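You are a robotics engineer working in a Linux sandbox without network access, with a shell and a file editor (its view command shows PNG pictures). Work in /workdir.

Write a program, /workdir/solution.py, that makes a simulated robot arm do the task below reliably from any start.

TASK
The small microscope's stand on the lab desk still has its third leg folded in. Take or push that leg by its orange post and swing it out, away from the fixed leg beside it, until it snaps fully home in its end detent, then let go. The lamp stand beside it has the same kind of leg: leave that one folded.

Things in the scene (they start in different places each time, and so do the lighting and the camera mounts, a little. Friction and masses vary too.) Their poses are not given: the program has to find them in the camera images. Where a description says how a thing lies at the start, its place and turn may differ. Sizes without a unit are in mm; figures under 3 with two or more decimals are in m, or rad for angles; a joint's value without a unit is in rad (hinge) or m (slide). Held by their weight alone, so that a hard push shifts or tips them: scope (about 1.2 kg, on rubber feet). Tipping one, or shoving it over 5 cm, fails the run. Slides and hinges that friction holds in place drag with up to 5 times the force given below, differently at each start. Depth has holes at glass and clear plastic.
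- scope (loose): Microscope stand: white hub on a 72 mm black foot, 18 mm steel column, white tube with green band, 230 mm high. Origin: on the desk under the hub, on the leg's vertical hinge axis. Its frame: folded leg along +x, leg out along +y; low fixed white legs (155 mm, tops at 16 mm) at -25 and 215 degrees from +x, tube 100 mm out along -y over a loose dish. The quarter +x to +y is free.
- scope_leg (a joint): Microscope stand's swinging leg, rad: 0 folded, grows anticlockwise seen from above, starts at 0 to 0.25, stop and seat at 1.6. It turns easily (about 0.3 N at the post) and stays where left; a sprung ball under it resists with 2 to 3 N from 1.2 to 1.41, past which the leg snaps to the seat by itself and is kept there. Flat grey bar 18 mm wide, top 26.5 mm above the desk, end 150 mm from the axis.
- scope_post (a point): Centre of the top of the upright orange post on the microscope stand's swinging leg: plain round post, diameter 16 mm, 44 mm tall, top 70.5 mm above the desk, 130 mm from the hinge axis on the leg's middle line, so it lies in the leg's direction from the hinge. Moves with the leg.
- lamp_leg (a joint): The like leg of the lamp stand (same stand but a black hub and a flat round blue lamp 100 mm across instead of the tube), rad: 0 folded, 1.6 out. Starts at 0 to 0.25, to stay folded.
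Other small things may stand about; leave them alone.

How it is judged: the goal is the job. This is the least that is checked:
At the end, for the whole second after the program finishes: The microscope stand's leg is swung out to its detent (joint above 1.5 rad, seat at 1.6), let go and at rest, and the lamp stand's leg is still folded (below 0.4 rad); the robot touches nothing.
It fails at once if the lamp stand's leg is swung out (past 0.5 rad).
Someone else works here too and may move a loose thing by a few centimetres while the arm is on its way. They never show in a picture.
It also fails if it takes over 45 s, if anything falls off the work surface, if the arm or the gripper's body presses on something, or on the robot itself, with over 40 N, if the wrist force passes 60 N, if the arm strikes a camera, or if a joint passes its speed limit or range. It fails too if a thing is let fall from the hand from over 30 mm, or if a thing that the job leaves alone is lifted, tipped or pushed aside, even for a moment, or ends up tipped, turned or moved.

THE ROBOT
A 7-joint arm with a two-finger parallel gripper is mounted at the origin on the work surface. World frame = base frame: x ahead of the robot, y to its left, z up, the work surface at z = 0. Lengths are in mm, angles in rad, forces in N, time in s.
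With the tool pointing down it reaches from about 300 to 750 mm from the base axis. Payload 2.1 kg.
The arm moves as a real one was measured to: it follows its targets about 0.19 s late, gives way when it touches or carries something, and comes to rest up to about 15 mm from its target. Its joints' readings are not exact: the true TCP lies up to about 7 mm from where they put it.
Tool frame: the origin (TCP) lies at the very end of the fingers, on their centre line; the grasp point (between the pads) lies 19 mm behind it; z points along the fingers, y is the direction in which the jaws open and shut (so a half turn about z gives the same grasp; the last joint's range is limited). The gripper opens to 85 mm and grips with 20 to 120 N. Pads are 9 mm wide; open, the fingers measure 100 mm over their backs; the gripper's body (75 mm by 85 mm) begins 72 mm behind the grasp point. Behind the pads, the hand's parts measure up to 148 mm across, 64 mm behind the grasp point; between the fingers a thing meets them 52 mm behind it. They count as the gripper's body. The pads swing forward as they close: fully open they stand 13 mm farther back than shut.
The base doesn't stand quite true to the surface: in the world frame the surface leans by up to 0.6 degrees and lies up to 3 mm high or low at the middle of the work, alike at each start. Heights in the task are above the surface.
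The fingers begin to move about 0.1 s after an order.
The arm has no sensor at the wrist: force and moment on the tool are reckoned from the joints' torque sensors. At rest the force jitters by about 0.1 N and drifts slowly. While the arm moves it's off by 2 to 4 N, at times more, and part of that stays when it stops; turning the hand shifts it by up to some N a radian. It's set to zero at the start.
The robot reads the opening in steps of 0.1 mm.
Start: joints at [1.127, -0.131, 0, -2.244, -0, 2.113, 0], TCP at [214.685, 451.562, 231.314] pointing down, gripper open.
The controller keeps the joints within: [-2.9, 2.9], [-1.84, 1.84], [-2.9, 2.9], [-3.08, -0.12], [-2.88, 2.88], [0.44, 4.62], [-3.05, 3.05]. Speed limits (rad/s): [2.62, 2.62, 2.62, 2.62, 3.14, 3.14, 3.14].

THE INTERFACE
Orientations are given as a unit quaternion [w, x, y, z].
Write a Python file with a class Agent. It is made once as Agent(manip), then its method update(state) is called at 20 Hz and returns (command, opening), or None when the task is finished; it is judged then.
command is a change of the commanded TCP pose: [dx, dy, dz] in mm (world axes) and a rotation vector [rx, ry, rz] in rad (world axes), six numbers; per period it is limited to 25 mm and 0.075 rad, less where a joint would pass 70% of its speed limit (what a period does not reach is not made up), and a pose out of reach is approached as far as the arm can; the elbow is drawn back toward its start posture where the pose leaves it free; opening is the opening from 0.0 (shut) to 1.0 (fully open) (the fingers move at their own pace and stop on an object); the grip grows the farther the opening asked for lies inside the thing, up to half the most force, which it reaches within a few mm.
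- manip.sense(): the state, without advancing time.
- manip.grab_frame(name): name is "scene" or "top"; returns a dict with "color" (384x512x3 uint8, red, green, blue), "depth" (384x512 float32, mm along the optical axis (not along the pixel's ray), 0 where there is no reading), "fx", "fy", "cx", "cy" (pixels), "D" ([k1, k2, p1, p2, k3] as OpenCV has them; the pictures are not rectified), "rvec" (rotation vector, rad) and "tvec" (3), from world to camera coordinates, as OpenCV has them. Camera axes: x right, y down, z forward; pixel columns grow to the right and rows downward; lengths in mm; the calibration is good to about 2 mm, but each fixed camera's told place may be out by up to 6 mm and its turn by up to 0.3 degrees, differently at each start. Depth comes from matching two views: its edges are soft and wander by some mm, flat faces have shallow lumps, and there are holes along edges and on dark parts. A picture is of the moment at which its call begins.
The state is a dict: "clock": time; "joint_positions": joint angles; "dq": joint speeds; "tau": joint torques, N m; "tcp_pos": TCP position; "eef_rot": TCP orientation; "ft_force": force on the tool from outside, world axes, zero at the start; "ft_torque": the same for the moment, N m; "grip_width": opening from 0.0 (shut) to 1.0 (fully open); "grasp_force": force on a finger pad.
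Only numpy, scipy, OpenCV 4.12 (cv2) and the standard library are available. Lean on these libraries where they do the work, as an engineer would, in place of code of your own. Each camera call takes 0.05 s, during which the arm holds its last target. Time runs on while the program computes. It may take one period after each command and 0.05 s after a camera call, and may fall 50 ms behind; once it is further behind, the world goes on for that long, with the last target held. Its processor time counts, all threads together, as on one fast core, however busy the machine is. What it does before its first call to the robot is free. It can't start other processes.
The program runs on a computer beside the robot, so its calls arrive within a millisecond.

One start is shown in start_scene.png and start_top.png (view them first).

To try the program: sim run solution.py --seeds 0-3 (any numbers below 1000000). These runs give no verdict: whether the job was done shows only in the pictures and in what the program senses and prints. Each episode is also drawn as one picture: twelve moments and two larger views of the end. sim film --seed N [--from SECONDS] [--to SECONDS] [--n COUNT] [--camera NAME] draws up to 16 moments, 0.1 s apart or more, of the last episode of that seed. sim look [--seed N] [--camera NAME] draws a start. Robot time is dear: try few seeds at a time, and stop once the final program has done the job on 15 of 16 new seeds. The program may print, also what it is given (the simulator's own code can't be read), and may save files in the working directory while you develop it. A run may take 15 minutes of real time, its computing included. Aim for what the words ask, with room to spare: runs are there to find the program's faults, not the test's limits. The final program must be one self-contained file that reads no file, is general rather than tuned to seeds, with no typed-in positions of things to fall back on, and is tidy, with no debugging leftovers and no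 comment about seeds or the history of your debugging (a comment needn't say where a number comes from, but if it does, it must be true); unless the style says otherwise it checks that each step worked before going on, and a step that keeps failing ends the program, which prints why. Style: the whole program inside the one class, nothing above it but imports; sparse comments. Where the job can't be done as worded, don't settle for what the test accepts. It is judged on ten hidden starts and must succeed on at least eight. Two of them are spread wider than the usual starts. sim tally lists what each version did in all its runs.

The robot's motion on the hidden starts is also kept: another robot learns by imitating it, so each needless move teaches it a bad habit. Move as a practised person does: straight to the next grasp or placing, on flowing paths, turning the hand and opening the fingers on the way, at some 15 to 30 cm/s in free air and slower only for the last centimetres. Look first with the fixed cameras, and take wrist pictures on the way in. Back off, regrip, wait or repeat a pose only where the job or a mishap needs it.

View /workdir/start_scene.png

View /workdir/start_top.png

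```bash
cd /workdir; ls -la; sim --help; sim run --help; sim look --help; nproc
```

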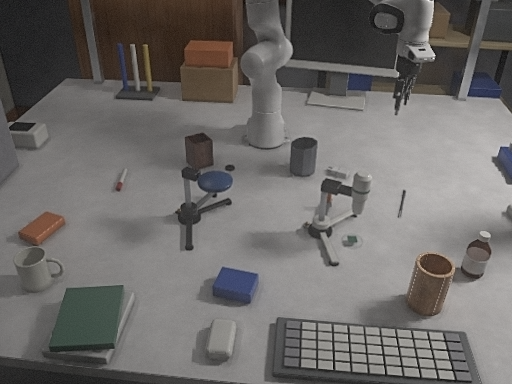

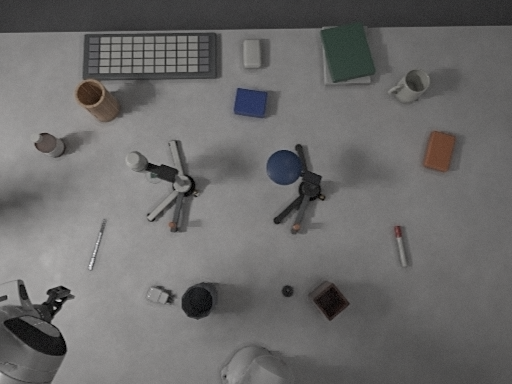

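```text
total 520
drwxr-xr-x  3 agent agent   4096 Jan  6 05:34 .
drwxr-xr-x 23 root  root    4096 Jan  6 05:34 ..
drwxr-xr-x  2 agent agent   4096 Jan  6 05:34 pics
-rw-r--r--  1 agent agent 267760 Jan  1  1970 start_scene.png
-rw-r--r--  1 agent agent 247697 Jan  1  1970 start_top.png
usage: sim [-h] {run,look,film,tally} ...

positional arguments:
  {run,look,film,tally}

options:
  -h, --help            show this help message and exit
usage: sim run [-h] [--seeds SEEDS] [--film] program

positional arguments:
  program

options:
  -h, --help     show this help message and exit
  --seeds SEEDS
  --film
usage: sim look [-h] [--seed SEED] [--camera CAMERA]

options:
  -h, --help       show this help message and exit
  --seed SEED
  --camera CAMERA
4
```

```bash
cd /workdir; mkdir -p data; cat > grab.py <<'E'
import numpy as np, pickle, time, os
class Agent:
    def __init__(s, m): s.m=m
    def update(s, st):
        d={'st':st,'top':[s.m.grab_frame('top') for _ in range(2)],'scene':[s.m.grab_frame('scene') for _ in range(2)]}
        n='data/f_%08d.pkl'%(abs(d['top'][0]['tvec'][0])*1e5%1e8)
        pickle.dump(d,open(n,'wb')); print(n)
        return None
E
time sim run grab.py --seeds 0-11; ls data pics; python -c "
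import pickle,glob
d=pickle.load(open(sorted(glob.glob('data/*'))[0],'rb'))
print(d['st'])
for c in ['top','scene']: print({k:v for k,v in d[c][0].items() if k not in('color','depth')})"
```

```text
seed 0: ran (1.5 s)
  peaks (forces smoothed over 0.04 s; joint_speed as a share of its limit): {'wrist_N': 0.04, 'joint_speed': 0.0}
  printed:
    data/f_01522146.pkl
seed 1: ran (1.5 s)
  peaks (forces smoothed over 0.04 s; joint_speed as a share of its limit): {'wrist_N': 0.04, 'joint_speed': 0.0}
  printed:
    data/f_00646005.pkl
seed 2: ran (1.5 s)
  peaks (forces smoothed over 0.04 s; joint_speed as a share of its limit): {'wrist_N': 0.04, 'joint_speed': 0.0}
  printed:
    data/f_02621625.pkl
seed 3: ran (1.5 s)
  peaks (forces smoothed over 0.04 s; joint_speed as a share of its limit): {'wrist_N': 0.04, 'joint_speed': 0.0}
  printed:
    data/f_00416223.pkl
seed 4: ran (1.5 s)
  peaks (forces smoothed over 0.04 s; joint_speed as a share of its limit): {'wrist_N': 0.04, 'joint_speed': 0.0}
  printed:
    data/f_00514374.pkl
seed 5: ran (1.5 s)
  peaks (forces smoothed over 0.04 s; joint_speed as a share of its limit): {'wrist_N': 0.04, 'joint_speed': 0.0}
  printed:
    data/f_00798072.pkl
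seed 6: ran (1.5 s)
  peaks (forces smoothed over 0.04 s; joint_speed as a share of its limit): {'wrist_N': 0.04, 'joint_speed': 0.0}
  printed:
    data/f_02761544.pkl
seed 7: ran (1.5 s)
  peaks (forces smoothed over 0.04 s; joint_speed as a share of its limit): {'wrist_N': 0.04, 'joint_speed': 0.0}
  printed:
    data/f_00936458.pkl
seed 8: ran (1.5 s)
  peaks (forces smoothed over 0.04 s; joint_speed as a share of its limit): {'wrist_N': 0.04, 'joint_speed': 0.0}
  printed:
    data/f_03912107.pkl
seed 9: ran (1.5 s)
  peaks (forces smoothed over 0.04 s; joint_speed as a share of its limit): {'wrist_N': 0.04, 'joint_speed': 0.0}
  printed:
    data/f_00268205.pkl
seed 10: ran (1.5 s)
  peaks (forces smoothed over 0.04 s; joint_speed as a share of its limit): {'wrist_N': 0.04, 'joint_speed': 0.0}
  printed:
    data/f_03486544.pkl
seed 11: ran (1.5 s)
  peaks (forces smoothed over 0.04 s; joint_speed as a share of its limit): {'wrist_N': 0.04, 'joint_speed': 0.0}
  printed:
    data/f_00683222.pkl
12 run
data:
f_00268205.pkl
f_00416223.pkl
f_00514374.pkl
f_00646005.pkl
f_00683222.pkl
f_00798072.pkl
f_00936458.pkl
f_01522146.pkl
f_02621625.pkl
f_02761544.pkl
f_03486544.pkl
f_03912107.pkl

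pics:
{'clock': 0.0, 'joint_positions': array([ 1.12702120e+00, -1.30658498e-01, -1.02319027e-04, -2.24297933e+00,
       -1.60652992e-05,  2.11261842e+00,  3.10409378e-06]), 'dq': array([-0.00108316, -0.00024266,  0.00047687, -0.00205623, -0.00027975,
        0.00060986,  0.00025499]), 'tau': array([  0.11171378, -26.34846411,   0.05322682,  23.11551656,
         0.68521002,   2.37402564,  -0.03600509]), 'tcp_pos': array([214.85147317, 451.81482715, 231.4215141 ]), 'eef_rot': array([-7.92885575e-05,  8.45410814e-01,  5.34116592e-01,  1.25906759e-04]), 'ft_force': array([0., 0., 0.]), 'ft_torque': array([ 0.00140783,  0.00416177, -0.00024218]), 'grasp_force': 0.0, 'grip_width': 0.9993676814988289}
{'fx': 389.8946001423917, 'fy': 389.8946001423917, 'cx': 256.97491814651556, 'cy': 194.35861446996861, 'D': array([-0.00047883,  0.        ,  0.        ,  0.        ,  0.        ]), 'rvec': array([ 2.10354076, -2.16084678,  0.18691383]), 'tvec': array([   2.68205718,  532.40310215, 1149.43306094])}
{'fx': 480.0520203289387, 'fy': 480.0520203289387, 'cx': 248.24165416056005, 'cy': 200.0878410736352, 'D': array([-0.06294016,  0.        ,  0.        ,  0.        ,  0.        ]), 'rvec': array([ 1.57053298,  1.73786335, -0.89721423]), 'tvec': array([  45.75330921, -234.18728364, 1881.36419274])}

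real	0m16.021s
user	0m0.033s
sys	0m0.004s
```

```bash
cd /workdir; i=0; for n in 01522146 00646005 02621625 00416223 00514374 00798072 02761544 00936458 03912107 00268205 03486544 00683222; do mv data/f_$n.pkl data/s$i.pkl; i=$((i+1)); done
python -c "
import pickle,cv2,numpy as np
for c in ['top','scene']:
    ims=[pickle.load(open(f'data/s{i}.pkl','rb'))[c][0]['color'][...,::-1] for i in range(12)]
    ims=[cv2.resize(i[70:330,80:420],None,fx=1.4,fy=1.4) for i in ims]
    cv2.imwrite(f'm_{c}.png',np.vstack([np.hstack(ims[r*4:r*4+4]) for r in range(3)]))
"
```

View /workdir/m_top.png

View /workdir/m_scene.png

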